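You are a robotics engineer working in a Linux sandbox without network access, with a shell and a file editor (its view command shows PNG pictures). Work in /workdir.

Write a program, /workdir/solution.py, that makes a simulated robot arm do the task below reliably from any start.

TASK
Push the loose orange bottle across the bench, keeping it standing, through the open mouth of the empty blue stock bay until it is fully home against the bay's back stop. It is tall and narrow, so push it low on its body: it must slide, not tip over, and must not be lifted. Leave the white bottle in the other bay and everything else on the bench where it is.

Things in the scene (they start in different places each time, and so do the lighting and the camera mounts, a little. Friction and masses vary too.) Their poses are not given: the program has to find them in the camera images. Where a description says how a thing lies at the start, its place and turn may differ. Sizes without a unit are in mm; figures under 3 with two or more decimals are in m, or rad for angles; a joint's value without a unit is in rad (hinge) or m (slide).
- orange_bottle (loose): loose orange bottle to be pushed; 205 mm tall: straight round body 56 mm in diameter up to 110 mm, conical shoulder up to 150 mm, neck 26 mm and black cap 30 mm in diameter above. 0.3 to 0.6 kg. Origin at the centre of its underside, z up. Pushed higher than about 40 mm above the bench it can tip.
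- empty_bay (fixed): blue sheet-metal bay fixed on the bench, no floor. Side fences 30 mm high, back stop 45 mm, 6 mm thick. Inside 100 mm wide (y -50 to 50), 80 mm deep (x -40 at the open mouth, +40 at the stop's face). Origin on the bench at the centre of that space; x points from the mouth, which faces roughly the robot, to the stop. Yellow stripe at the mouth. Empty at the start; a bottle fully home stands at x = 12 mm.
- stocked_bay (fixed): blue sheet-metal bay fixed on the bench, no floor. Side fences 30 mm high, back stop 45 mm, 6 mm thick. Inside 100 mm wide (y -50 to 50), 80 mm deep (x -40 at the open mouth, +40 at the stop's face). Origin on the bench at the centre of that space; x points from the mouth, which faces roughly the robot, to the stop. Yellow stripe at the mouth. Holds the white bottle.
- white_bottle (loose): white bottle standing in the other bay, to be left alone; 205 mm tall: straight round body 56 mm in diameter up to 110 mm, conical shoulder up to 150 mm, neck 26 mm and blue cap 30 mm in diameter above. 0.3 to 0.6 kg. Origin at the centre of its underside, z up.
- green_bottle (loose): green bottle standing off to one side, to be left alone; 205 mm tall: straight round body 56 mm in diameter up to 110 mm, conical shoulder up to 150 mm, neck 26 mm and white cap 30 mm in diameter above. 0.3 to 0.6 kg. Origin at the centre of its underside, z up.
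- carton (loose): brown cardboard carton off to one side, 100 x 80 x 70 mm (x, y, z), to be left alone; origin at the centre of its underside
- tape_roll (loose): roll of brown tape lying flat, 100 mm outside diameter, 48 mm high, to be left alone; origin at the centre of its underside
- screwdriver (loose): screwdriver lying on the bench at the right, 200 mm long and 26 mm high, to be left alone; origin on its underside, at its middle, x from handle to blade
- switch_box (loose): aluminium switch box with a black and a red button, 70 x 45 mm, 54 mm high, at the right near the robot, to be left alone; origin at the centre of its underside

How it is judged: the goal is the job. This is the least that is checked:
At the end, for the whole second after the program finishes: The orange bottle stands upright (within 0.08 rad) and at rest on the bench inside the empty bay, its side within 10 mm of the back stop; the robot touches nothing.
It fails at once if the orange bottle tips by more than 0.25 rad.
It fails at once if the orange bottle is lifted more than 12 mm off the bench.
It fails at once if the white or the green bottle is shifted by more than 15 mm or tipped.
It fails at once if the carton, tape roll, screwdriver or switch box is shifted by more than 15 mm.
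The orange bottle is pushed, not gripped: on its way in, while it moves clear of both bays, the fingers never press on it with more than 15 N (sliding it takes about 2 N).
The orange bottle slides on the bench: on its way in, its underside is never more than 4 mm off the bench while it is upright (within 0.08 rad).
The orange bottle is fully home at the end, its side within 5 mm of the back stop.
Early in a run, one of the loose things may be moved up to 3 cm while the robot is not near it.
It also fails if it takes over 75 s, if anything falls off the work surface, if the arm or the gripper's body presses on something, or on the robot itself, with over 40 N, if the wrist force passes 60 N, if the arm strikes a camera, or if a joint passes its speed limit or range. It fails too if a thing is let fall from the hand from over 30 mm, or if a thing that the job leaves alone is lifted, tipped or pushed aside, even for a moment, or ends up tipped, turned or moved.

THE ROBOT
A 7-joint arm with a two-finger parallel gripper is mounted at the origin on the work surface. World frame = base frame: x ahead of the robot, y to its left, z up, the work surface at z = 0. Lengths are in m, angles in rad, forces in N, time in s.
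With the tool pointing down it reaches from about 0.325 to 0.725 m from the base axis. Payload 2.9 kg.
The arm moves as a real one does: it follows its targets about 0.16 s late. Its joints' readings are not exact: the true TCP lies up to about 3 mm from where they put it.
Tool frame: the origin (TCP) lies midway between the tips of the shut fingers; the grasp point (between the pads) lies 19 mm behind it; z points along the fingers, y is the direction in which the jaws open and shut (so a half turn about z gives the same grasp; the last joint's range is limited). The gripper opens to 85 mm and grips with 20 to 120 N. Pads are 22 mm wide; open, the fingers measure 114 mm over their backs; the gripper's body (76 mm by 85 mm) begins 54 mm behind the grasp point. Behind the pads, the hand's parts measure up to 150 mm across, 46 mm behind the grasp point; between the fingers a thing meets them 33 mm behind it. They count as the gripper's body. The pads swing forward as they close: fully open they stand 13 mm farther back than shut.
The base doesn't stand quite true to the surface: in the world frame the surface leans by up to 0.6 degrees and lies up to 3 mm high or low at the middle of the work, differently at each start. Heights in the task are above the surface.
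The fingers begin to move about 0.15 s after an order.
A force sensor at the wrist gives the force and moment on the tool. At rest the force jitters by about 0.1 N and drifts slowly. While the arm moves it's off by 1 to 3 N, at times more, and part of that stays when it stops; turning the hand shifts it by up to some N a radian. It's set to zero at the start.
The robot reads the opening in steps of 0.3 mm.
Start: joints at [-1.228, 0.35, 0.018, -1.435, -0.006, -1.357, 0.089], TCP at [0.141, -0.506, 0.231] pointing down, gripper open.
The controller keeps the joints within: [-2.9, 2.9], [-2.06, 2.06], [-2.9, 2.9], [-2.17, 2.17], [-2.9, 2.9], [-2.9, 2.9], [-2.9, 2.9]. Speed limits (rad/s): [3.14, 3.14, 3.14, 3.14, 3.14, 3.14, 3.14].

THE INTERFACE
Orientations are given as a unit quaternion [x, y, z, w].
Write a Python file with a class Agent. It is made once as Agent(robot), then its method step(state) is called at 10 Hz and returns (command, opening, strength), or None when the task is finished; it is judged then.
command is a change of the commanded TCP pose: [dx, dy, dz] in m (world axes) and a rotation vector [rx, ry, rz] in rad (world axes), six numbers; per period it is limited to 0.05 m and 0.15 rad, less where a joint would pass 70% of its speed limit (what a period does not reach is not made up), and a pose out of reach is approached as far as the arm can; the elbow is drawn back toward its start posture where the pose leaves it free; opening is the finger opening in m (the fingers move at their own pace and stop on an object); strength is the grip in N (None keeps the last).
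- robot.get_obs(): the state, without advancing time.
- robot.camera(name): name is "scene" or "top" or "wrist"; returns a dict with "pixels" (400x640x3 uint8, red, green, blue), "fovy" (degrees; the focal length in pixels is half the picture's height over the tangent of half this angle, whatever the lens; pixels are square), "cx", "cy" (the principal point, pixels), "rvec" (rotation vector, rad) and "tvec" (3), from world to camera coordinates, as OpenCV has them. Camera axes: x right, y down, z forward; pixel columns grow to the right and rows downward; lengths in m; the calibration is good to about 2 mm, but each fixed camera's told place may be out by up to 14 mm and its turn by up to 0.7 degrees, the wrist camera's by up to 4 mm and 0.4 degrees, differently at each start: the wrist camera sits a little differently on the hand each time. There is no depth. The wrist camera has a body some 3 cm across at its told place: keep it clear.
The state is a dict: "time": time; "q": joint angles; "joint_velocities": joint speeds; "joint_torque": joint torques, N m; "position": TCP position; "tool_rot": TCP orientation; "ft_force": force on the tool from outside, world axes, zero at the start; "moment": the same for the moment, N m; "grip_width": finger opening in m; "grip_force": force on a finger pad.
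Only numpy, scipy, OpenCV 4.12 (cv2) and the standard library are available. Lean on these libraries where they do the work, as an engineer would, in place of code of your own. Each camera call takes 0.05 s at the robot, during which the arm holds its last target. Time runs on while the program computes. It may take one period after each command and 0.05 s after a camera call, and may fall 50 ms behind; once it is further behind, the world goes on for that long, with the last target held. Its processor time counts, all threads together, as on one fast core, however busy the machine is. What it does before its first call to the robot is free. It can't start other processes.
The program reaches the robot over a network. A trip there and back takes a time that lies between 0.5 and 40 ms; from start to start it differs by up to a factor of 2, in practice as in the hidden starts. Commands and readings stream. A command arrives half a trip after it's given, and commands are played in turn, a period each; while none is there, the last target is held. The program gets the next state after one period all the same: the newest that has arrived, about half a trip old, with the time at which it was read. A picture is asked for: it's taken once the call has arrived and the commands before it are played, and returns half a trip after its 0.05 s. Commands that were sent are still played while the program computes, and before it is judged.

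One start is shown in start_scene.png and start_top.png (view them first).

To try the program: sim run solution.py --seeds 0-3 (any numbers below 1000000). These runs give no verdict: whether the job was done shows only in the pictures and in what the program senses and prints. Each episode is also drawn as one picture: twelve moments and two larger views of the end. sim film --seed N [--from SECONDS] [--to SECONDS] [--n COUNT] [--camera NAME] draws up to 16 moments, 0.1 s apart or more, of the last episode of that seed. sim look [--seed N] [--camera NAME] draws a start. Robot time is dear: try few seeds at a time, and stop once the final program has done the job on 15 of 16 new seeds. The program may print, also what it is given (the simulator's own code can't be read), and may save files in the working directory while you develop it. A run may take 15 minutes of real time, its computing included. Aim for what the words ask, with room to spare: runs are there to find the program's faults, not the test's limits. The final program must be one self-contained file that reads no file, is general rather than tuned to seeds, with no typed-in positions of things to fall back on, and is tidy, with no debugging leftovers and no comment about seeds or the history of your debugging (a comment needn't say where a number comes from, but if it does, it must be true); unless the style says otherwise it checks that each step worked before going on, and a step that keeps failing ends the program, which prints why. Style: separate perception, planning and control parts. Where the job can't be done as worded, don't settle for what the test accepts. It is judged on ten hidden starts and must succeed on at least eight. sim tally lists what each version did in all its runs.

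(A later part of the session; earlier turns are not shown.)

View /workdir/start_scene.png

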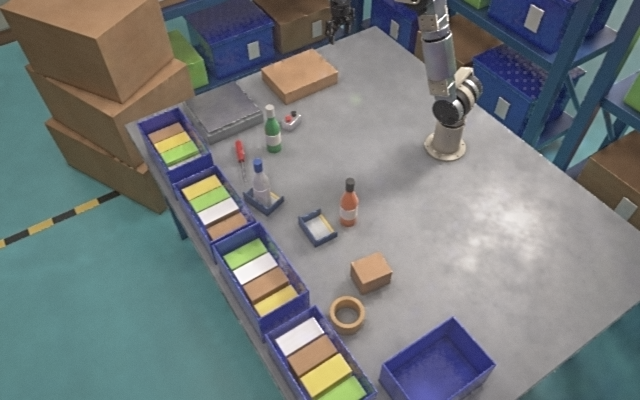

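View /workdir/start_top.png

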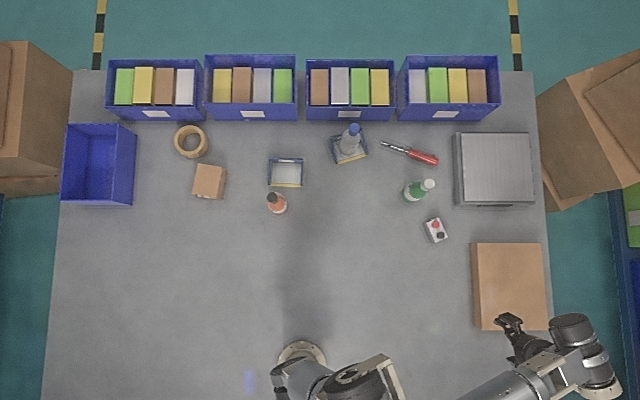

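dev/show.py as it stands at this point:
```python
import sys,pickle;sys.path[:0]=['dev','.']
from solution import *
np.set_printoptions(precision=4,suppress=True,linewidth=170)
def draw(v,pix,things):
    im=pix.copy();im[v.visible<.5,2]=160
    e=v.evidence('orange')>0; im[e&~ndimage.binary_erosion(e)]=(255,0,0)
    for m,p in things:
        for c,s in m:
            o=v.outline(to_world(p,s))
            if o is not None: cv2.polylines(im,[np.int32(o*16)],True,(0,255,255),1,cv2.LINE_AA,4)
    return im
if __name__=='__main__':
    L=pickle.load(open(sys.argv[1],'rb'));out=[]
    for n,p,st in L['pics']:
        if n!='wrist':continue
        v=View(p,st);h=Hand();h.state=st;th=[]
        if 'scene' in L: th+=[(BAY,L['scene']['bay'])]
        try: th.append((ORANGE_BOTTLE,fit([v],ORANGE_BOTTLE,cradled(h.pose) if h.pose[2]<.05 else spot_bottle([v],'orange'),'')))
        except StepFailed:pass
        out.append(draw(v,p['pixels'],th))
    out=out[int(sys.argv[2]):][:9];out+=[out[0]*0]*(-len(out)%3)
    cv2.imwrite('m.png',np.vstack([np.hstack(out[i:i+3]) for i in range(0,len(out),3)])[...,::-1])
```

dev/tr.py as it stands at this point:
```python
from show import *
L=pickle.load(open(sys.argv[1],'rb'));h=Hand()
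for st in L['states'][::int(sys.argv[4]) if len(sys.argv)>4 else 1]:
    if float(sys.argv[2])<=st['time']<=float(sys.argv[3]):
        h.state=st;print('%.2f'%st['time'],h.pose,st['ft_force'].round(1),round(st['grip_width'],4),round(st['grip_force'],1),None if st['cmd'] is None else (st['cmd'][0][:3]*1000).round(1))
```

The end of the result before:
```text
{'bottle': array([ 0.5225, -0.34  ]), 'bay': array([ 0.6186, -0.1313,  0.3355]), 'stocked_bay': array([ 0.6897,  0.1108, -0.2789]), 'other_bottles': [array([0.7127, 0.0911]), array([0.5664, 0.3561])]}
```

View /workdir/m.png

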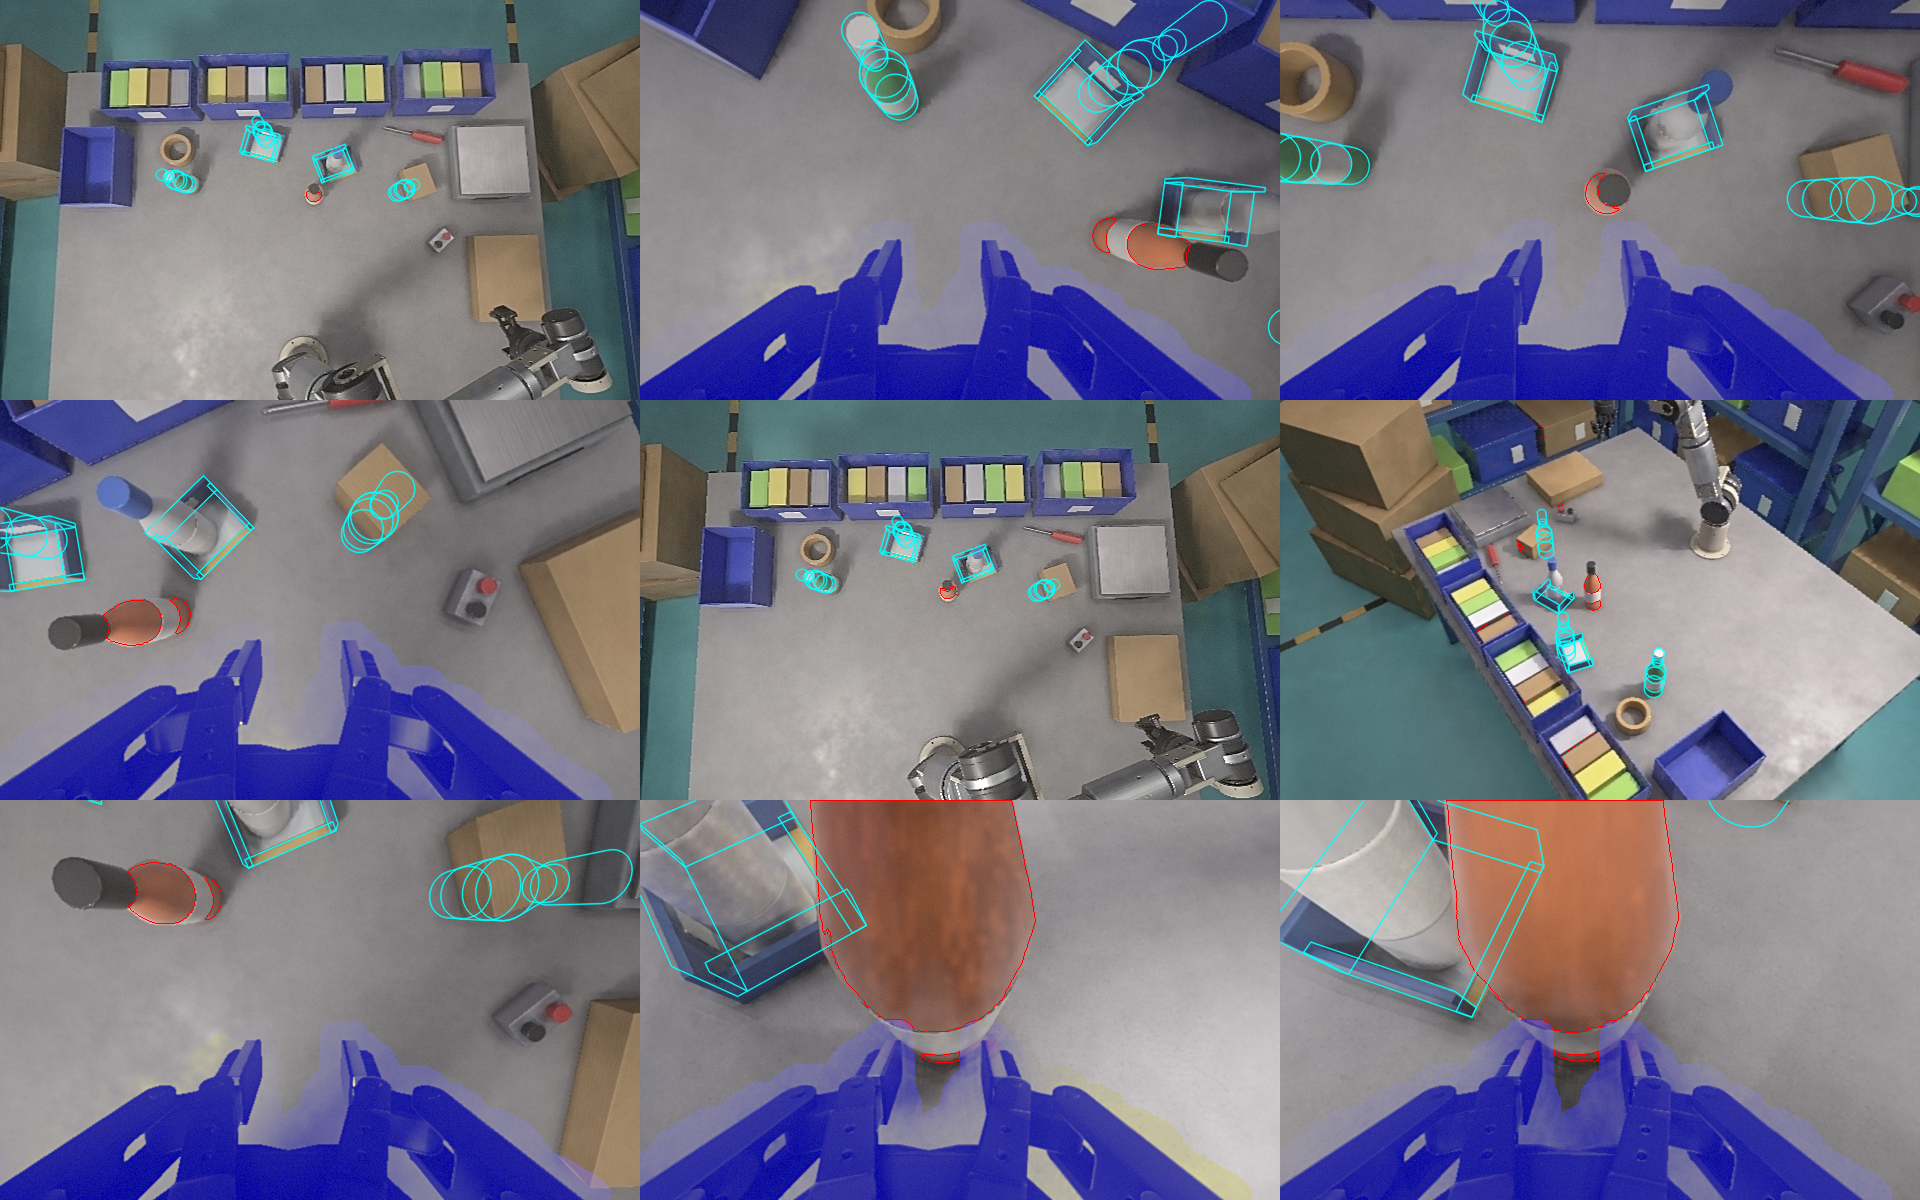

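```bash
cd /workdir && cat > dev/data_all.py <<'F'
from show import *
import glob
def surveys():
    for f in sorted(glob.glob('dev/data/r_*.pkl'))+sorted(glob.glob('dev/data/sv*.pkl')):
        L=pickle.load(open(f,'rb'))
        P=L['pics'] if isinstance(L,dict) and 'pics' in L else L
        yield f,L,P
if __name__=='__main__':
    for f,L,P in surveys():
        print(f,type(L), [p[0][0] for p in P] if isinstance(P,list) else P.keys())
F
python3 dev/data_all.py; cat dev/t5.py | head -30
```

```text
dev/data/r_2201148.pkl <class 'dict'> ['t', 's', 'w', 'w', 'w', 'w', 'w', 'w']
dev/data/r_2202474.pkl <class 'dict'> ['t', 's', 'w', 'w', 'w', 'w', 'w', 'w', 'w', 'w', 'w', 'w', 'w', 'w']
dev/data/r_2208087.pkl <class 'dict'> ['t', 's', 'w', 'w', 'w', 'w', 'w', 'w', 'w', 'w', 'w']
dev/data/r_2209219.pkl <class 'dict'> ['t', 's', 'w', 'w', 'w', 'w', 'w', 'w', 'w', 'w', 'w']
dev/data/r_2210058.pkl <class 'dict'> ['t', 's', 'w', 'w', 'w', 'w', 'w', 'w', 'w', 'w']
dev/data/r_2211359.pkl <class 'dict'> ['t', 's', 'w', 'w', 'w', 'w', 'w', 'w', 'w', 'w', 's']
dev/data/r_2211703.pkl <class 'dict'> ['t', 's', 'w', 'w', 'w', 'w', 'w', 'w', 's']
dev/data/r_2212031.pkl <class 'dict'> ['t', 's', 'w', 'w', 'w', 'w', 'w', 'w', 's']
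dev/data/r_2215182.pkl <class 'dict'> ['t', 's', 'w', 'w', 'w', 'w', 'w', 'w', 'w', 'w', 'w', 's']
dev/data/r_2216392.pkl <class 'dict'> ['t', 's', 'w', 'w', 'w', 'w', 'w', 'w', 'w', 'w', 's']
dev/data/r_2218937.pkl <class 'dict'> ['t', 's', 'w', 'w', 'w', 'w', 'w', 'w', 's']
dev/data/r_2219732.pkl <class 'dict'> ['t', 's', 'w', 'w', 'w', 'w', 'w', 'w', 'w', 'w', 's']
dev/data/r_2221888.pkl <class 'dict'> ['t', 's', 'w', 'w', 'w', 'w', 'w', 'w', 'w', 'w', 's']
dev/data/r_2222562.pkl <class 'dict'> ['t', 's', 'w', 'w', 'w', 'w', 'w', 'w', 'w', 'w', 's']
dev/data/r_2223447.pkl <class 'dict'> ['t', 's', 'w', 'w', 'w', 't', 's', 'w', 'w', 'w', 'w', 'w', 'w', 'w', 'w', 'w', 's']
dev/data/r_2225502.pkl <class 'dict'> ['t', 'w', 'w', 'w', 't', 's', 'w', 'w', 'w', 'w', 'w', 's']
dev/data/r_2225589.pkl <class 'dict'> ['t', 'w', 'w', 'w', 't', 's', 'w', 'w', 'w', 'w', 'w', 'w', 's']
dev/data/r_2225624.pkl <class 'dict'> ['t', 'w', 'w', 'w', 't', 's', 'w', 'w', 'w', 'w', 'w', 's']
dev/data/r_2225800.pkl <class 'dict'> ['t', 'w', 'w', 'w', 't', 's', 'w', 'w', 'w', 'w', 'w', 'w', 's']
from show import *
import glob
for f in sorted(glob.glob('dev/data/r_*.pkl'))[int(sys.argv[1]):]:
    L=pickle.load(open(f,'rb'));P=L['pics'];F=[View(p[1]) for p in P[:2]];W=[View(p[1],p[2]) for p in P[2:5]];sc=perceive(W,F);V=W+F;o=f[-11:]
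    for c in('orange','green'):
        s=ndimage.gaussian_filter(colour_map(V,c,(0.005, 0.02, 0.09, 0.10, 0.115, 0.13)),2.4);xy,_=peak(s);o+=' %s %.2f/%.2f'%(c,s.max(),s[np.linalg.norm(MAP_XY-xy,axis=-1)>.1].max())
    for b in (sc.bay,sc.stocked_bay):
        m=np.sum([v.match(WHITE_BOTTLE,to_world(b,[HOME_X,0])) for v in V],0);o+=' cap %.2f'%(m[0]/m[1])
    for m,p in((WHITE_BOTTLE,sc.other_bottles[0]),(GREEN_BOTTLE,sc.other_bottles[1]),(ORANGE_BOTTLE,sc.bottle)):
        m=np.sum([v.match(m,p) for v in V],0);o+=' %.2f'%(m[0]/m[1])
    print(o,to_local(sc.stocked_bay,sc.other_bottles[0]))
hs=[]
for s in range(1,82):
    im=cv2.imread(f'pics/look_{s}.png')[...,::-1].copy()
    if s==7:continue
    v=View(dict(P[0][1],pixels=im));h=v.hsv[255:300,490:525];hs.append(np.median(h[...,0]))
print('cardboard hue',np.percentile(hs,[0,5,50,95,100]))
Traceback (most recent call last):
  File "/workdir/dev/data_all.py", line 10, in <module>
    print(f,type(L), [p[0][0] for p in P] if isinstance(P,list) else P.keys())
                                                                     ^^^^^^
AttributeError: 'tuple' object has no attribute 'keys'
```

```bash
cd /workdir && python3 -c "
import pickle
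for s in (3,9,14):
    L=pickle.load(open(f'dev/data/sv{s}.pkl','rb'));print(len(L),[type(x) for x in L]);
    for x in L: print(len(x), type(x[0]) if isinstance(x,list) else x.keys(), [ (p[0] if isinstance(p,tuple) else '') for p in x][:30])
"; grep -l "sv" dev/*.py; grep -n "sv" dev/t*.py | head
```

```text
2 [<class 'list'>, <class 'list'>]
65 <class 'dict'> ['', '', '', '', '', '', '', '', '', '', '', '', '', '', '', '', '', '', '', '', '', '', '', '', '', '', '', '', '', '']
4 <class 'tuple'> [{'time': 0.0, 'q': array([-1.22384287e+00,  3.54872494e-01,  2.23454122e-02, -1.44144605e+00,
       -1.03782952e-03, -1.35569577e+00,  9.07157940e-02]), 'joint_velocities': array([-1.57900066e-03, -1.28920154e-03, -1.30763812e-03,  8.91067254e-04,
       -3.32626267e-05, -5.32766456e-04,  2.53815720e-04]), 'joint_torque': array([-6.24458035e-01, -2.31819686e+01, -1.63374082e+00,  1.22625527e+01,
       -1.13298507e+00,  1.15590101e-02,  1.81196292e-02]), 'position': array([ 0.14594577, -0.50209996,  0.22558969]), 'tool_rot': array([ 0.79808754, -0.60250988, -0.00260886, -0.0055958 ]), 'ft_force': array([0., 0., 0.]), 'moment': array([-0.00344037, -0.00478273, -0.00731362]), 'grip_force': 0.0, 'grip_width': 0.085536}, {'time': 3.4333, 'q': array([-0.54398741,  0.0291411 ,  0.20236132, -1.63359018, -0.04290606,
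       -1.20925066,  0.12289206]), 'joint_velocities': array([ 0.0860281 ,  0.00020484, -0.0979788 , -0.00080337, -0.00137008,
        0.00283877, -0.00078867]), 'joint_torque': array([ 2.16070847, -6.44375264, -2.58584794, 11.61912779, -2.18615914,
        1.56924905,  0.07450288]), 'position': array([ 0.44465696, -0.22018478,  0.31673781]), 'tool_rot': array([ 0.9651259 , -0.22376481,  0.13190301,  0.03260219]), 'ft_force': array([-0.6883518 , -0.30497933,  0.42495942]), 'moment': array([0.09010305, 0.17697971, 0.0064138 ]), 'grip_force': 0.0, 'grip_width': 0.084942}, {'time': 5.2833, 'q': array([-0.14301891,  0.01911313,  0.2566019 , -1.64679585, -0.04303504,
       -1.20697352,  0.12850553]), 'joint_velocities': array([ 0.10698444,  0.02159904, -0.11753721,  0.02189924, -0.0038949 ,
        0.0008689 , -0.00017579]), 'joint_torque': array([ 2.24551633, -6.22321104, -2.51956117, 18.12783641, -2.19856215,
        0.41348867,  0.0792679 ]), 'position': array([ 0.49511146, -0.00311831,  0.31568905]), 'tool_rot': array([ 0.99077091, -0.00284031,  0.13549926,  0.00221007]), 'ft_force': array([-0.23768523, -0.11936431, -0.00936285]), 'moment': array([0.01033358, 0.19902318, 0.01154072]), 'grip_force': 0.0, 'grip_width': 0.084942}, {'time': 7.1333, 'q': array([ 0.28238007,  0.01179214,  0.2875109 , -1.6545912 , -0.04347345,
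       -1.20770029,  0.13516871]), 'joint_velocities': array([ 0.11863365,  0.0234161 , -0.12677918,  0.02338226, -0.00486358,
        0.0001646 , -0.00044003]), 'joint_torque': array([ 2.29872483, -6.02226406, -2.48235141, 18.13744568, -2.19902894,
       -0.22853424,  0.08839793]), 'position': array([0.44484298, 0.21410468, 0.31559925]), 'tool_rot': array([ 0.96650435,  0.21828215,  0.13209507, -0.02780534]), 'ft_force': array([-0.49141211, -0.39260905,  0.08791188]), 'moment': array([-0.07402692,  0.18924274, -0.00170206]), 'grip_force': 0.0, 'grip_width': 0.084942}]
2 [<class 'list'>, <class 'list'>]
248 <class 'dict'> ['', '', '', '', '', '', '', '', '', '', '', '', '', '', '', '', '', '', '', '', '', '', '', '', '', '', '', '', '', '']
10 <class 'tuple'> [{'time': 0.0, 'q': array([-1.23223838,  0.35466165,  0.0222079 , -1.43471225, -0.00591893,
       -1.35563803,  0.09100853]), 'joint_velocities': array([ 0.00294421, -0.00021694,  0.00163129,  0.00053674, -0.00047173,
       -0.00037891,  0.00019451]), 'joint_torque': array([-1.48212472e-01, -2.33811698e+01, -1.36679323e+00,  1.72524286e+01,
       -2.23217325e+00, -9.55264616e-02, -8.25062538e-03]), 'position': array([ 0.14121004, -0.50642591,  0.22846579]), 'tool_rot': array([ 0.79574651, -0.60562676, -0.00089907, -0.00170384]), 'ft_force': array([0., 0., 0.]), 'moment': array([ 0.00284132,  0.0083994 , -0.00048877]), 'grip_force': 0.0, 'grip_width': 0.085536}, {'time': 3.4167, 'q': array([-0.53446317,  0.03971751,  0.2049475 , -1.62799108, -0.04340661,
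       -1.21173292,  0.12674019]), 'joint_velocities': array([ 0.08694845,  0.00101066, -0.10043295,  0.00051838, -0.00099917,
        0.00228079,  0.00051089]), 'joint_torque': array([ 2.32351155, -5.63290474, -2.38292157, 12.08810841, -2.17860372,
        1.57159551,  0.03293667]), 'position': array([ 0.4492437 , -0.21587865,  0.31393305]), 'tool_rot': array([ 0.96650356, -0.2199772 ,  0.12868948,  0.03033007]), 'ft_force': array([ 0.02730019,  0.0919743 , -0.4190675 ]), 'moment': array([ 0.08051826,  0.13872352, -0.00865792]), 'grip_force': 0.0, 'grip_width': 0.084942}, {'time': 5.25, 'q': array([-0.13490849,  0.0359727 ,  0.25796028, -1.63490228, -0.04495167,
       -1.20928783,  0.12985909]), 'joint_velocities': array([ 1.04507631e-01,  2.07874071e-02, -1.17203646e-01,  2.24638310e-02,
        9.18503020e-06, -3.41298154e-04, -1.08786626e-03]), 'joint_torque': array([ 2.26432285e+00, -6.28236428e+00, -2.41459292e+00,  1.81755915e+01,
       -2.20415815e+00, -1.49343958e-01, -9.17471643e-03]), 'position': array([0.50001504, 0.00116534, 0.31285211]), 'tool_rot': array([9.91240577e-01, 1.08688434e-03, 1.32062304e-01, 6.96104127e-04]), 'ft_force': array([-0.11611833,  0.07840941, -0.10157272]), 'moment': array([-0.00470926,  0.16617183, -0.00215395]), 'grip_force': 0.0, 'grip_width': 0.084942}, {'time': 7.0833, 'q': array([ 0.28666169,  0.03230951,  0.2875225 , -1.63894319, -0.04528875,
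       -1.21091469,  0.13112622]), 'joint_velocities': array([ 0.11543041,  0.0224782 , -0.12601657,  0.02342553, -0.00148394,
       -0.00019009, -0.00114848]), 'joint_torque': array([ 2.21958807, -6.11644579, -2.45355335, 18.16476574, -2.18944918,
        0.06672837,  0.0240833 ]), 'position': array([0.4495565 , 0.21836123, 0.31268425]), 'tool_rot': array([ 0.96613558,  0.22220877,  0.12804472, -0.02845777]), 'ft_force': array([-0.17947645, -0.17384002, -0.37823741]), 'moment': array([-0.07660196,  0.14861006, -0.00112007]), 'grip_force': 0.0, 'grip_width': 0.084942}, {'time': 11.6083, 'q': array([ 1.26771835,  0.41997693, -0.17268931, -2.14278535, -0.09867979,
       -0.00922251,  0.22496213]), 'joint_velocities': array([ 0.00057124,  0.00670049, -0.01212711,  0.00023482,  0.13607253,
        0.00040098, -0.13438406]), 'joint_torque': array([  1.4433653 , -12.76789409,  -4.87179097,   5.95094746,
         0.86418437,   2.17153029,  -0.09368628]), 'position': array([0.29564056, 0.4643889 , 0.04298959]), 'tool_rot': array([ 0.84013123,  0.46114771,  0.25077563, -0.13650604]), 'ft_force': array([-0.51891891, -0.3747478 , -0.11322302]), 'moment': array([-0.30792265,  0.17407389,  0.01445737]), 'grip_force': 0.0, 'grip_width': 0.040095}, {'time': 15.2417, 'q': array([ 1.61062089,  0.4050473 , -0.6504786 , -2.17028281,  1.33128311,
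       -0.20531403, -1.19509288]), 'joint_velocities': array([ 0.00324934,  0.00354847, -0.00372294, -0.00046523,  0.00388669,
       -0.00177509, -0.0002355 ]), 'joint_torque': array([ 2.09603429, -9.3706976 , -6.42254583,  3.66302128,  1.18497456,
       -0.56517538, -0.07596595]), 'position': array([0.24829734, 0.38793717, 0.04297461]), 'tool_rot': array([ 0.84041032,  0.46041864,  0.25140417, -0.13609231]), 'ft_force': array([-0.313067  ,  0.03664472, -0.01632402]), 'moment': array([-0.31006518,  0.19359672,  0.00355404]), 'grip_force': 0.0, 'grip_width': 0.040095}, {'time': 17.875, 'q': array([ 1.35112153,  0.4547138 , -0.72018165, -2.13999386,  1.37338375,
       -0.71185253, -1.94332428]), 'joint_velocities': array([-0.00047646,  0.00047732,  0.00092376,  0.00079744, -0.00104944,
       -0.00246967, -0.00198992]), 'joint_torque': array([ -2.31850579, -10.28925107,  -0.56684687,  11.84937644,
        -0.85499649,  -1.41700426,  -0.10536146]), 'position': array([0.23203184, 0.36243871, 0.04275702]), 'tool_rot': array([ 0.68423226,  0.67101413,  0.20481388, -0.19904152]), 'ft_force': array([-0.2599497 , -0.0082569 ,  0.11172829]), 'moment': array([-0.36017609,  0.00367475, -0.01567513]), 'grip_force': 0.0, 'grip_width': 0.040095}, {'time': 20.5083, 'q': array([ 0.93842052,  0.55993677, -0.34887765, -1.84307404,  0.79634528,
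       -1.16522128, -2.43255799]), 'joint_velocities': array([-0.12497036, -0.06715937,  0.17459396, -0.04451865, -0.09227063,
        0.06296293,  0.06803195]), 'joint_torque': array([ -2.34983933, -35.86389619,   0.05562933,   3.33358038,
        -1.03156968,   0.16054178,   0.07902514]), 'position': array([0.21739871, 0.33879528, 0.04349595]), 'tool_rot': array([ 0.26845389,  0.92001239,  0.08269846, -0.27325935]), 'ft_force': array([-0.24709618, -0.50626834,  0.10579033]), 'moment': array([-0.17334674, -0.32145387, -0.00732023]), 'grip_force': 0.0, 'grip_width': 0.040095}, {'time': 24.1417, 'q': array([ 1.69221672,  0.458461  , -0.76604103, -2.15655779,  1.42937798,
       -0.27320165, -1.26302851]), 'joint_velocities': array([ 0.00959628,  0.0107463 , -0.00626589,  0.00730074, -0.00631315,
        0.00463707,  0.00039072]), 'joint_torque': array([ 2.07210686, -9.84856525, -7.34487919, 12.16478507, -1.21915992,
        1.34464182,  0.08309804]), 'position': array([0.24759781, 0.38754826, 0.04271546]), 'tool_rot': array([ 0.84155092,  0.45854677,  0.25039359, -0.13722229]), 'ft_force': array([-0.47008118, -0.30895971, -0.28137676]), 'moment': array([-3.05495027e-01,  1.83725160e-01,  5.74363623e-05]), 'grip_force': 0.0, 'grip_width': 0.040095}, {'time': 26.775, 'q': array([ 2.27978419,  0.99603541, -1.24970427, -2.10950573,  1.2680537 ,
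       -0.4628319 , -0.14602331]), 'joint_velocities': array([ 0.00095211,  0.00266087, -0.00242783, -0.00033155, -0.00562095,
       -0.00439873,  0.00483705]), 'joint_torque': array([  2.01241612, -15.07815271, -14.06808028,   8.23961903,
        -1.87593018,   0.06429048,   0.10103213]), 'position': array([0.23210664, 0.36278301, 0.04284238]), 'tool_rot': array([ 0.93398304,  0.21425382,  0.27889248, -0.06316622]), 'ft_force': array([-0.38956665,  0.14563126, -0.17067961]), 'moment': array([-0.15562022,  0.32274743, -0.01066561]), 'grip_force': 0.0, 'grip_width': 0.040095}]
2 [<class 'list'>, <class 'list'>]
65 <class 'dict'> ['', '', '', '', '', '', '', '', '', '', '', '', '', '', '', '', '', '', '', '', '', '', '', '', '', '', '', '', '', '']
4 <class 'tuple'> [{'time': 0.0, 'q': array([-1.23030693e+00,  3.54707111e-01,  2.21650919e-02, -1.43475795e+00,
       -1.02094663e-03, -1.35554806e+00,  9.07980691e-02]), 'joint_velocities': array([-4.41040052e-04, -7.06410029e-04,  1.03854257e-03,  6.26095881e-04,
       -8.70734065e-04, -2.56441178e-04,  1.66742474e-05]), 'joint_torque': array([-3.96402014e-01, -2.34700805e+01, -1.52390887e+00,  1.72136448e+01,
       -1.14878021e+00, -4.50698634e-02,  1.97969354e-02]), 'position': array([ 0.14355126, -0.50558207,  0.2281809 ]), 'tool_rot': array([ 7.96059585e-01, -6.05206679e-01,  3.62582792e-04, -3.72579455e-03]), 'ft_force': array([0., 0., 0.]), 'moment': array([-0.00298465, -0.00858292, -0.00891535]), 'grip_force': 0.0, 'grip_width': 0.085536}, {'time': 3.425, 'q': array([-0.53441148,  0.03549875,  0.20379388, -1.6324715 , -0.0472956 ,
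       -1.211498  ,  0.12830684]), 'joint_velocities': array([ 8.62129508e-02, -3.14154958e-04, -9.81969743e-02, -4.28765827e-04,
       -1.22880690e-03,  2.42323919e-03, -8.46897760e-05]), 'joint_torque': array([ 2.30549867, -5.36009664, -2.45653091, 11.98803229, -2.20280018,
        1.57200171,  0.03988358]), 'position': array([ 0.44693289, -0.21674044,  0.31420729]), 'tool_rot': array([ 0.96629186, -0.22075138,  0.12839398,  0.03261685]), 'ft_force': array([0.14505621, 0.29615799, 0.02593774]), 'moment': array([ 0.09140621,  0.14577843, -0.00913907]), 'grip_force': 0.0, 'grip_width': 0.084942}, {'time': 5.2667, 'q': array([-0.13352435,  0.03012737,  0.25728897, -1.64103364, -0.04868732,
       -1.20912462,  0.13325964]), 'joint_velocities': array([ 0.10526571,  0.02087342, -0.11623694,  0.02175566, -0.00286578,
        0.00028297, -0.00055816]), 'joint_torque': array([ 2.33595283, -6.42720002, -2.40685284, 18.11699068, -2.19378583,
       -0.04521634,  0.02346503]), 'position': array([4.97628064e-01, 2.98421970e-04, 3.13141336e-01]), 'tool_rot': array([9.91214943e-01, 3.11886086e-04, 1.32226778e-01, 2.98623664e-03]), 'ft_force': array([ 0.03533294,  0.12480815, -0.07641439]), 'moment': array([0.01054688, 0.16304841, 0.01423236]), 'grip_force': 0.0, 'grip_width': 0.084942}, {'time': 7.1083, 'q': array([ 0.28999059,  0.02604115,  0.2875925 , -1.64552944, -0.04948671,
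       -1.21044522,  0.13707056]), 'joint_velocities': array([ 1.14742883e-01,  2.29104550e-02, -1.27331901e-01,  2.31114974e-02,
       -1.22376610e-03, -1.11043626e-04, -3.22057753e-04]), 'joint_torque': array([ 2.30211961, -6.24121164, -2.39538765, 18.12427344, -2.18378412,
       -0.16752035,  0.05561632]), 'position': array([0.44723486, 0.2176167 , 0.3130147 ]), 'tool_rot': array([ 0.96623018,  0.22158279,  0.12887412, -0.02630156]), 'ft_force': array([-0.21279582,  0.10282504, -0.2657226 ]), 'moment': array([-0.06653627,  0.15803907,  0.01396424]), 'grip_force': 0.0, 'grip_width': 0.084942}]
dev/ba.py
dev/data_all.py
dev/lay.py
dev/logged.py
dev/ns.py
dev/p1.py
dev/t2.py
dev/t3.py
dev/t4.py
dev/t5.py
dev/tp.py
dev/v.py
dev/t2.py:4:    log,pics=pickle.load(open(f'dev/data/sv{s}.pkl','rb'))
dev/t3.py:3:    log,pics=pickle.load(open(f'dev/data/sv{s}.pkl','rb'))
dev/t3.py:10:            k=v.silhouette([x for x in m if x[0]==c],p,0)&(v.hsv[...,1]>.13)
dev/t3.py:11:            if k.sum()>5:o+=f'{c} h{np.percentile(v.hsv[k][:,0],[15,50,85]).round()} s{np.median(v.hsv[k][:,1]):.2f} '
dev/t4.py:3:    log,pics=pickle.load(open(f'dev/data/sv{s}.pkl','rb'))
dev/t5.py:16:    v=View(dict(P[0][1],pixels=im));h=v.hsv[255:300,490:525];hs.append(np.median(h[...,0]))
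dev/tp.py:16:    log,pics=pickle.load(open(f'dev/data/sv{s}.pkl','rb'))
```

```bash
cd /workdir && cat > dev/data_all.py <<'F'
from show import *
import glob
def surveys():
    for f in sorted(glob.glob('dev/data/r_*.pkl')):
        L=pickle.load(open(f,'rb'));P=L['pics']
        W=[View(p[1],p[2]) for p in P if p[0]=='wrist'][:3]
        F=[View(p[1]) for p in (P[:2] if P[1][0]=='scene' else P[4:6])]
        yield f[-11:-4],L,W,F
F
cat > dev/t21.py <<'F'
from data_all import *
for f,L,W,F in surveys():
    bays=spot_bays(W)
    for v in F: register(v,[(BAY,b) for b in bays])
    print(f)
    for b in bays:
        home=to_world(b,[HOME_X,0]); o='   %s'%b.round(2)
        p,ok=refine(W+F,WHITE_BOTTLE,home); o+=' off %s'%(to_local(b,p)*1000).round()
        o+=' cap '+' '.join('%5.2f'%(m[0]/m[1]) if m[1]>10 else '   --' for m in [v.match(WHITE_BOTTLE,p) for v in W+F])
        hs=np.vstack([v.hsv[v.silhouette(WHITE_BOTTLE[-1:],p,0)&(v.evidence('blue')>-.5)] for v in W+F]); 
        if len(hs): o+=' hsv %s'%np.median(hs,0).round(2)
        m=np.sum([v.match(BAY,b,1-v.hidden_by([home])) for v in W],0); o+=' hidden %.2f (%d)'%(m[0]/(m[1]+1),m[1])
        print(o)
F
python3 dev/t21.py
```

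```text
2201148
   [ 0.68 -0.09  0.08] off [27.  2.] cap  0.24 -0.09    -- -0.98 -1.00 hsv [235.33   0.55   0.33] hidden 0.26 (3964)
   [0.62 0.18 0.08] off [ 6. -5.] cap    --  0.58  0.81  0.56  0.85 hsv [227.03   0.36   0.56] hidden -0.76 (2272)
2202474
   [ 0.68 -0.09  0.08] off [27.  2.] cap  0.24 -0.09    -- -0.98 -1.00 hsv [235.33   0.55   0.33] hidden 0.26 (3964)
   [0.62 0.18 0.08] off [ 6. -5.] cap    --  0.58  0.81  0.56  0.85 hsv [227.03   0.36   0.56] hidden -0.76 (2272)
2208087
   [ 0.62 -0.26 -0.08] off [132. -71.] cap    --    --    -- -0.13 -1.00 hsv [236.42   0.41   0.53] hidden 0.24 (2369)
   [0.68 0.02 0.16] off [ 15. -11.] cap -0.65  0.95  0.78  0.67 -0.30 hsv [229.77   0.46   0.46] hidden -0.85 (3816)
2209219
   [ 0.54  0.22 -0.08] off [ -4. -37.] cap    -- -0.46 -0.51 -0.99 -1.00 hsv [220.48   0.33   0.45] hidden 0.54 (1941)
   [ 0.56 -0.14  0.08] off [9. 7.] cap  0.77  0.73    --  0.61  0.64 hsv [226.63   0.42   0.63] hidden -0.54 (3291)
2210058
   [ 0.56 -0.02  0.16] off [ 23. -26.] cap -0.50 -0.55 -1.00 -0.28 -1.00 hsv [222.33   0.29   0.42] hidden 0.40 (2759)
   [0.68 0.06 0.08] off [12.  2.] cap    --  0.97  0.95  0.83  0.81 hsv [226.15   0.51   0.52] hidden -0.87 (3904)
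2211359
   [ 0.66  0.2  -0.24] off [62. 58.] cap    --    --    -- -0.24  0.18 hsv [228.26   0.32   0.42] hidden 0.30 (2534)
   [ 0.69 -0.17 -0.32] off [10.  3.] cap  0.98  0.94    --  0.72  0.86 hsv [227.15   0.51   0.51] hidden -0.88 (3130)
2211703
   [ 0.65 -0.24  0.24] off [76. 33.] cap  0.43  0.42    -- -0.53 -0.98 hsv [234.97   0.59   0.28] hidden 0.08 (2585)
   [ 0.65  0.07 -0.24] off [  9. -11.] cap    --  0.91  0.90  0.77  0.26 hsv [227.86   0.44   0.51] hidden -0.65 (3793)
2212031
   [0.66 0.26 0.08] off [95. 46.] cap    --    --    -- -0.57  0.12 hsv [223.3    0.23   0.43] hidden 0.21 (2498)
   [ 0.6  -0.1   0.16] off [12.  7.] cap  0.82  0.78    --  0.80  0.58 hsv [225.85   0.44   0.62] hidden -0.55 (3456)
2215182
   [ 0.66  0.2  -0.24] off [62. 58.] cap    --    --    -- -0.24  0.18 hsv [228.26   0.32   0.42] hidden 0.30 (2534)
   [ 0.69 -0.17 -0.32] off [10.  3.] cap  0.98  0.94    --  0.72  0.86 hsv [227.15   0.51   0.51] hidden -0.88 (3130)
2216392
   [0.66 0.26 0.08] off [95. 46.] cap    --    --    -- -0.57  0.12 hsv [223.3    0.23   0.43] hidden 0.21 (2498)
   [ 0.6  -0.1   0.16] off [12.  7.] cap  0.82  0.78    --  0.80  0.58 hsv [225.85   0.44   0.62] hidden -0.55 (3456)
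2218937
   [ 0.65 -0.24  0.24] off [76. 33.] cap  0.43  0.42    -- -0.53 -0.98 hsv [234.97   0.59   0.28] hidden 0.08 (2585)
   [ 0.65  0.07 -0.24] off [  9. -11.] cap    --  0.91  0.90  0.77  0.26 hsv [227.86   0.44   0.51] hidden -0.65 (3793)
2219732
   [ 0.6  -0.2   0.08] off [-29.  26.] cap -0.43 -0.61    -- -1.00 -1.00 hsv [219.67   0.25   0.44] hidden 0.23 (2746)
   [0.54 0.23 0.24] off [10.  6.] cap    --  0.84  0.84  0.78  0.79 hsv [224.55   0.5    0.62] hidden -0.40 (1938)
2221888
   [ 0.65 -0.24  0.24] off [76. 33.] cap  0.43  0.42    -- -0.53 -0.98 hsv [234.97   0.59   0.28] hidden 0.08 (2585)
   [ 0.65  0.07 -0.24] off [  9. -11.] cap    --  0.91  0.90  0.77  0.26 hsv [227.86   0.44   0.51] hidden -0.65 (3793)
2222562
   [ 0.66  0.21 -0.08] off [55. 32.] cap    --  0.39    -- -0.94 -0.44 hsv [235.03   0.55   0.49] hidden 0.38 (2427)
   [ 0.54 -0.08  0.08] off [  9. -11.] cap  0.68  0.80  0.42  0.75  0.49 hsv [227.36   0.45   0.52] hidden -0.46 (3009)
2223447
   [ 0.55 -0.09 -0.16] off [  8. -20.] cap -0.53 -0.62 -1.00 -0.61 -1.00 hsv [225.02   0.24   0.44] hidden 0.40 (3094)
   [ 0.64  0.2  -0.24] off [15. -3.] cap    --  0.73  0.88  0.70  0.66 hsv [225.74   0.45   0.54] hidden -0.74 (2394)
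2225502
   [ 0.7   0.04 -0.08] off [-12.  11.] cap  0.13  0.02    -- -0.19 -1.00 hsv [235.46   0.5    0.35] hidden 0.29 (4046)
   [ 0.68 -0.2  -0.08] off [ 7. -9.] cap    --  0.96  0.93  0.63  0.65 hsv [227.43   0.45   0.35] hidden -0.70 (2631)
2225589
   [ 0.68 -0.2   0.16] off [ 18. -73.] cap    --  0.46    -- -0.98 -1.00 hsv [234.87   0.55   0.42] hidden 0.23 (2773)
   [0.56 0.23 0.4 ] off [9. 0.] cap  0.81  0.72    --  0.82  0.82 hsv [223.89   0.44   0.62] hidden -0.47 (1975)
2225624
   [ 0.56 -0.07  0.08] off [-16. -45.] cap -1.00 -1.00 -0.29 -0.47 -1.00 hsv [221.97   0.36   0.38] hidden 0.49 (3039)
   [ 0.7   0.05 -0.16] off [ 6. 10.] cap  0.93  0.98    --  0.96  0.52 hsv [226.48   0.54   0.54] hidden -0.76 (4127)
2225800
   [ 0.69  0.11 -0.24] off [ 27. -13.] cap  0.97  0.54    -- -0.31 -1.00 hsv [233.8    0.61   0.47] hidden 0.34 (3189)
   [ 0.62 -0.13  0.32] off [ 7. 12.] cap    --  0.84  0.85  0.87  0.80 hsv [224.89   0.44   0.52] hidden -0.42 (3429)
```

```bash
cd /workdir && python3 dev/tr.py dev/data/r_2225800.pkl 20 44 4; sim film --seed 100 --from 33 --to 43 --n 16
```

```text
20.12 [ 0.5379  0.0099  0.0137 -1.8246  0.5849] [-0.5  0.5  0.3] 0.0401 0.0 [-0.5 -2.4  0.3]
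20.52 [ 0.5369  0.0008  0.0169 -1.8294  0.5814] [-0.4  0.3  0.4] 0.0401 0.0 [0. 0. 0.]
21.02 [ 0.5367 -0.0008  0.0173 -1.8305  0.581 ] [-0.   0.5  0.3] 0.0401 0.0 [-1.1 -2.2  0. ]
21.42 [ 0.5332 -0.006   0.0171 -1.8209  0.5795] [0.7 2.  0.7] 0.0401 0.6 [-2.2 -4.7  0. ]
21.82 [ 0.5241 -0.0248  0.017  -1.8254  0.5795] [0.3 1.5 1.3] 0.0401 0.7 [-2.3 -4.4  0. ]
22.22 [ 0.5151 -0.0432  0.0171 -1.8007  0.5807] [0.5 1.3 0.8] 0.0401 0.7 [-2.4 -3.6  0. ]
22.62 [ 0.5057 -0.0588  0.0173 -1.701   0.581 ] [1.  2.  1.4] 0.0401 0.7 [-1.7 -2.1  0. ]
23.02 [ 0.4985 -0.0678  0.0176 -1.5146  0.5814] [0.5 1.4 1.1] 0.0401 0.6 [-1.3 -1.3  0. ]
23.42 [ 0.4937 -0.074   0.0178 -1.3103  0.5821] [-0.3  1.2  1.7] 0.0401 0.6 [ 0.1 -3.   0. ]
23.82 [ 0.4934 -0.0846  0.018  -1.1315  0.5817] [-0.2  1.7  1.8] 0.0401 0.9 [ 1.3 -3.8  0. ]
24.22 [ 0.4989 -0.0983  0.0193 -1.0309  0.581 ] [-0.7  1.1  0.7] 0.0401 0.6 [ 1.  -3.2 -0.1]
24.62 [ 0.5027 -0.1106  0.0179 -0.9415  0.5815] [-0.8  1.6  2. ] 0.0401 1.0 [0. 0. 0.]
25.02 [ 0.5012 -0.1131  0.0163 -0.9036  0.5796] [1.1 1.3 1.3] 0.0401 0.5 [ 0.3 -0.3  0. ]
25.51 [ 0.5042 -0.115   0.017  -0.902   0.581 ] [-0.8  0.6 -0.5] 0.0401 0.4 [ 0.7 -2.1  0. ]
25.91 [ 0.5099 -0.1219  0.0182 -0.7895  0.583 ] [-0.2  1.   0.7] 0.0401 0.4 [ 0.8 -1.7  0. ]
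26.31 [ 0.5125 -0.1303  0.018  -0.66    0.5852] [-0.2  0.9  1.5] 0.0401 0.5 [ 1.2 -1.6  0. ]
26.71 [ 0.5151 -0.1386  0.0168 -0.5511  0.5822] [-1.   1.4  2.3] 0.0401 0.9 [ 1.1 -1.3  0. ]
27.11 [ 0.519  -0.1441  0.0159 -0.4522  0.5789] [-0.8  1.   2.2] 0.0401 0.8 [ 0.6 -1.1  0. ]
27.51 [ 0.5222 -0.1484  0.0151 -0.3328  0.5792] [-1.   0.9  1.4] 0.0401 0.7 [ 0.2 -1.   0.1]
27.91 [ 0.5227 -0.1525  0.0143 -0.2043  0.5764] [-0.5  0.8  0.7] 0.0401 0.3 [ 0.2 -1.   0.2]
28.31 [ 0.5233 -0.1564  0.0148 -0.0667  0.5757] [-0.2  0.9  0.4] 0.0401 0.2 [ 0.6 -1.   0.1]
28.71 [ 0.5211 -0.1651  0.0161  0.0871  0.5742] [-0.3  0.4 -0.1] 0.0401 0.0 [3.8 0.5 0. ]
29.11 [ 0.5344 -0.1637  0.0169  0.2078  0.576 ] [ 0.2  0.7 -0.2] 0.0401 0.4 [5.3 1.9 0. ]
29.51 [ 0.5576 -0.151   0.0181  0.265   0.5776] [-10.2  -2.    5.4] 0.0401 4.2 [4.6 1.5 0.3]
29.91 [ 0.5525 -0.1528  0.0182  0.2654  0.5789] [ 0.   0.7 -2.3] 0.0401 5.6 [0. 0. 0.]
30.31 [ 0.5464 -0.1526  0.0204  0.2576  0.5828] [ 0.5  0.7 -2. ] 0.0401 5.5 [-1.9 -0.5 -0.1]
30.71 [ 0.5399 -0.1538  0.02    0.2565  0.5814] [ 0.8  0.5 -1.8] 0.0401 5.4 [-1.9 -0.5 -0.1]
31.11 [ 0.5315 -0.1576  0.0197  0.2526  0.581 ] [ 0.4  0.6 -1.9] 0.0401 5.5 [-1.5 -0.4 -0.1]
31.51 [ 0.5257 -0.1595  0.0192  0.2511  0.5807] [ 0.6  0.6 -1.6] 0.0401 5.5 [ 0.   0.  -0.1]
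31.91 [ 0.5235 -0.1595  0.0186  0.2493  0.5782] [ 0.8  0.2 -1.7] 0.0401 5.5 [-0.  -0.4  9.2]
32.31 [ 0.5254 -0.1616  0.0468  0.2476  0.5813] [0.3 0.2 0.3] 0.0401 0.0 [ 0.  0. 10.]
32.71 [ 0.5263 -0.159   0.0873  0.2435  0.5074] [0.5 0.4 0.2] 0.0401 0.0 [ 0.  0. 10.]
33.11 [ 0.5261 -0.1586  0.1272  0.2403  0.3867] [-0.7  0.7  0.5] 0.0401 0.0 [ 0.  0. 10.]
33.51 [ 0.5261 -0.1586  0.1701  0.2401  0.2693] [ 0.9  0.6 -0.5] 0.0401 0.0 [ 0.  0. 10.]
33.91 [ 0.5263 -0.1576  0.2113  0.2425  0.15  ] [-0.4  0.5 -0.3] 0.0401 0.0 [ 0.  0. 10.]
34.31 [ 0.5275 -0.1533  0.2481  0.251   0.0397] [0.2 0.8 0.4] 0.0401 0.0 [0. 0. 0.]
34.71 [ 0.5258 -0.159   0.2523  0.2504  0.0073] [-0.1  0.4  0.5] 0.0401 0.0 [0. 0. 0.]
35.11 [ 0.5236 -0.1642  0.2518  0.2346  0.0041] [0.6 0.7 0.2] 0.0401 0.0 [ -9.4 -14.3  -0.3]
35.51 [ 0.4974 -0.2068  0.249   0.0002 -0.0005] [ 0.  -0.3 -0.2] 0.0401 0.0 [ -6.8 -10.4  -0.3]
35.91 [ 0.4641 -0.2548  0.2489 -0.2392 -0.006 ] [-0.2 -0.7  0.5] 0.0401 0.0 [0. 0. 0.]
36.50 [ 0.4634 -0.255   0.2494 -0.2525 -0.0022] [0.4 0.6 0.2] 0.0401 0.0 [ 2.5 -0.1  0. ]
36.90 [ 0.4712 -0.255   0.2508 -0.3998  0.0011] [-0.3 -0.5 -0.9] 0.0401 0.0 [ 7.4 -0.2  0. ]
37.30 [ 0.4992 -0.2556  0.2508 -0.8409  0.0007] [-0.3  0.6  0.1] 0.0401 0.0 [ 7.4 -0.2  0. ]
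37.70 [ 0.5287 -0.2566  0.2509 -1.3089 -0.0006] [0.6 0.9 0. ] 0.0401 0.0 [ 7.4 -0.2  0. ]
38.10 [ 0.5583 -0.2576  0.251  -1.7774 -0.0023] [-0.2  0.6 -0.7] 0.0401 0.0 [ 7.4 -0.2  0. ]
38.50 [ 0.5864 -0.2585  0.251  -2.22   -0.0039] [-0.6  0.4  0.9] 0.0401 0.0 [ 0.6 -0.   0. ]
38.90 [ 0.5962 -0.2564  0.2506 -2.3516 -0.0049] [0.2 0.1 0.1] 0.0401 0.0 [0. 0. 0.]
39.30 [ 0.597  -0.2586  0.2487 -2.3568  0.0066] [-0.4  0.3  0.3] 0.0401 0.0 [ 0.   0.  -9.9]
39.70 [ 0.5975 -0.2574  0.2141 -2.3554  0.1028] [0.1 0.3 0.6] 0.0401 0.0 [ 0.   0.  -9.9]
40.10 [ 0.5976 -0.2563  0.1745 -2.3534  0.2226] [-0.5 -0.5 -0. ] 0.0401 0.0 [ 0.   0.  -9.9]
40.50 [ 0.597  -0.2571  0.1352 -2.3547  0.3431] [-0.1 -0.4  0.1] 0.0401 0.0 [ 0.   0.  -9.9]
40.90 [ 0.5963 -0.2572  0.0946 -2.3535  0.4633] [ 0.   0.1 -0. ] 0.0401 0.0 [ 0.   0.  -9.9]
41.30 [ 0.5965 -0.2554  0.0556 -2.3517  0.5672] [-0.5  0.7  0.1] 0.0401 0.0 [ 0.   0.  -9.9]
41.70 [ 0.5976 -0.2568  0.0202 -2.3549  0.5736] [-0.1  0.3 -0.2] 0.0401 0.0 [ 0.   0.  -0.2]
42.10 [ 0.5969 -0.2573  0.0144 -2.3548  0.5737] [0.  0.5 0.7] 0.0401 0.1 [-1.3 -1.3  0.2]
42.50 [ 0.5924 -0.2591  0.0107 -2.3407  0.5769] [0.4 1.6 1.7] 0.0401 0.9 [-1.8 -1.8  0.7]
42.90 [ 0.5863 -0.2669  0.016  -2.3519  0.5723] [0.5 1.3 0.6] 0.0401 0.6 [-0.4 -0.4  0. ]
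43.30 [ 0.5827 -0.2714  0.0177 -2.3543  0.5737] [0.3 1.6 0.8] 0.0401 0.7 [0. 0. 0.]
43.80 [ 0.5827 -0.2719  0.0177 -2.3687  0.5744] [-0.3  0.2  0.3] 0.0401 0.0 [1.8 1.8 0. ]
picture: /workdir/pics/part_2_100.png
```

View /workdir/pics/part_2_100.png

```bash
cd /workdir && sim film --seed 100 --from 29 --to 33 --n 16
```

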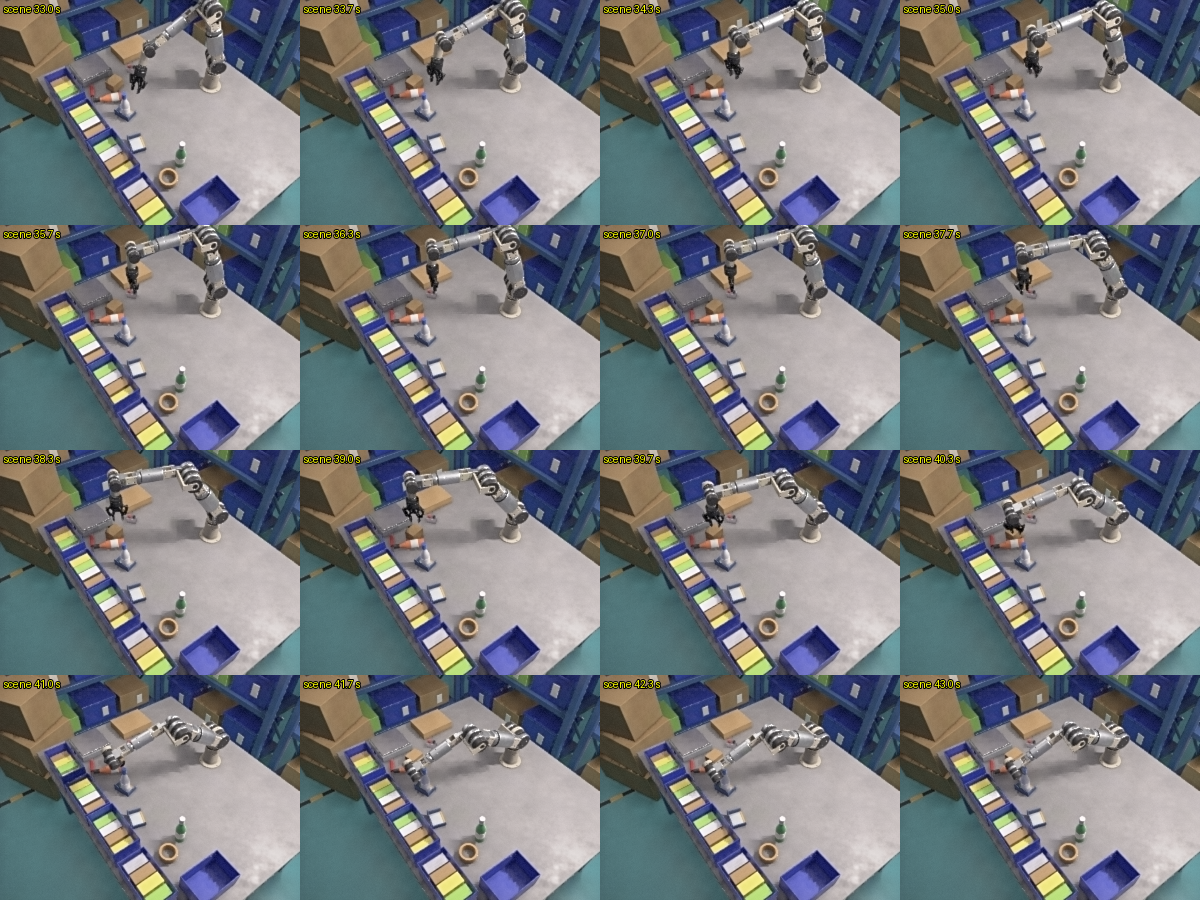

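```text
picture: /workdir/pics/part_3_100.png
```

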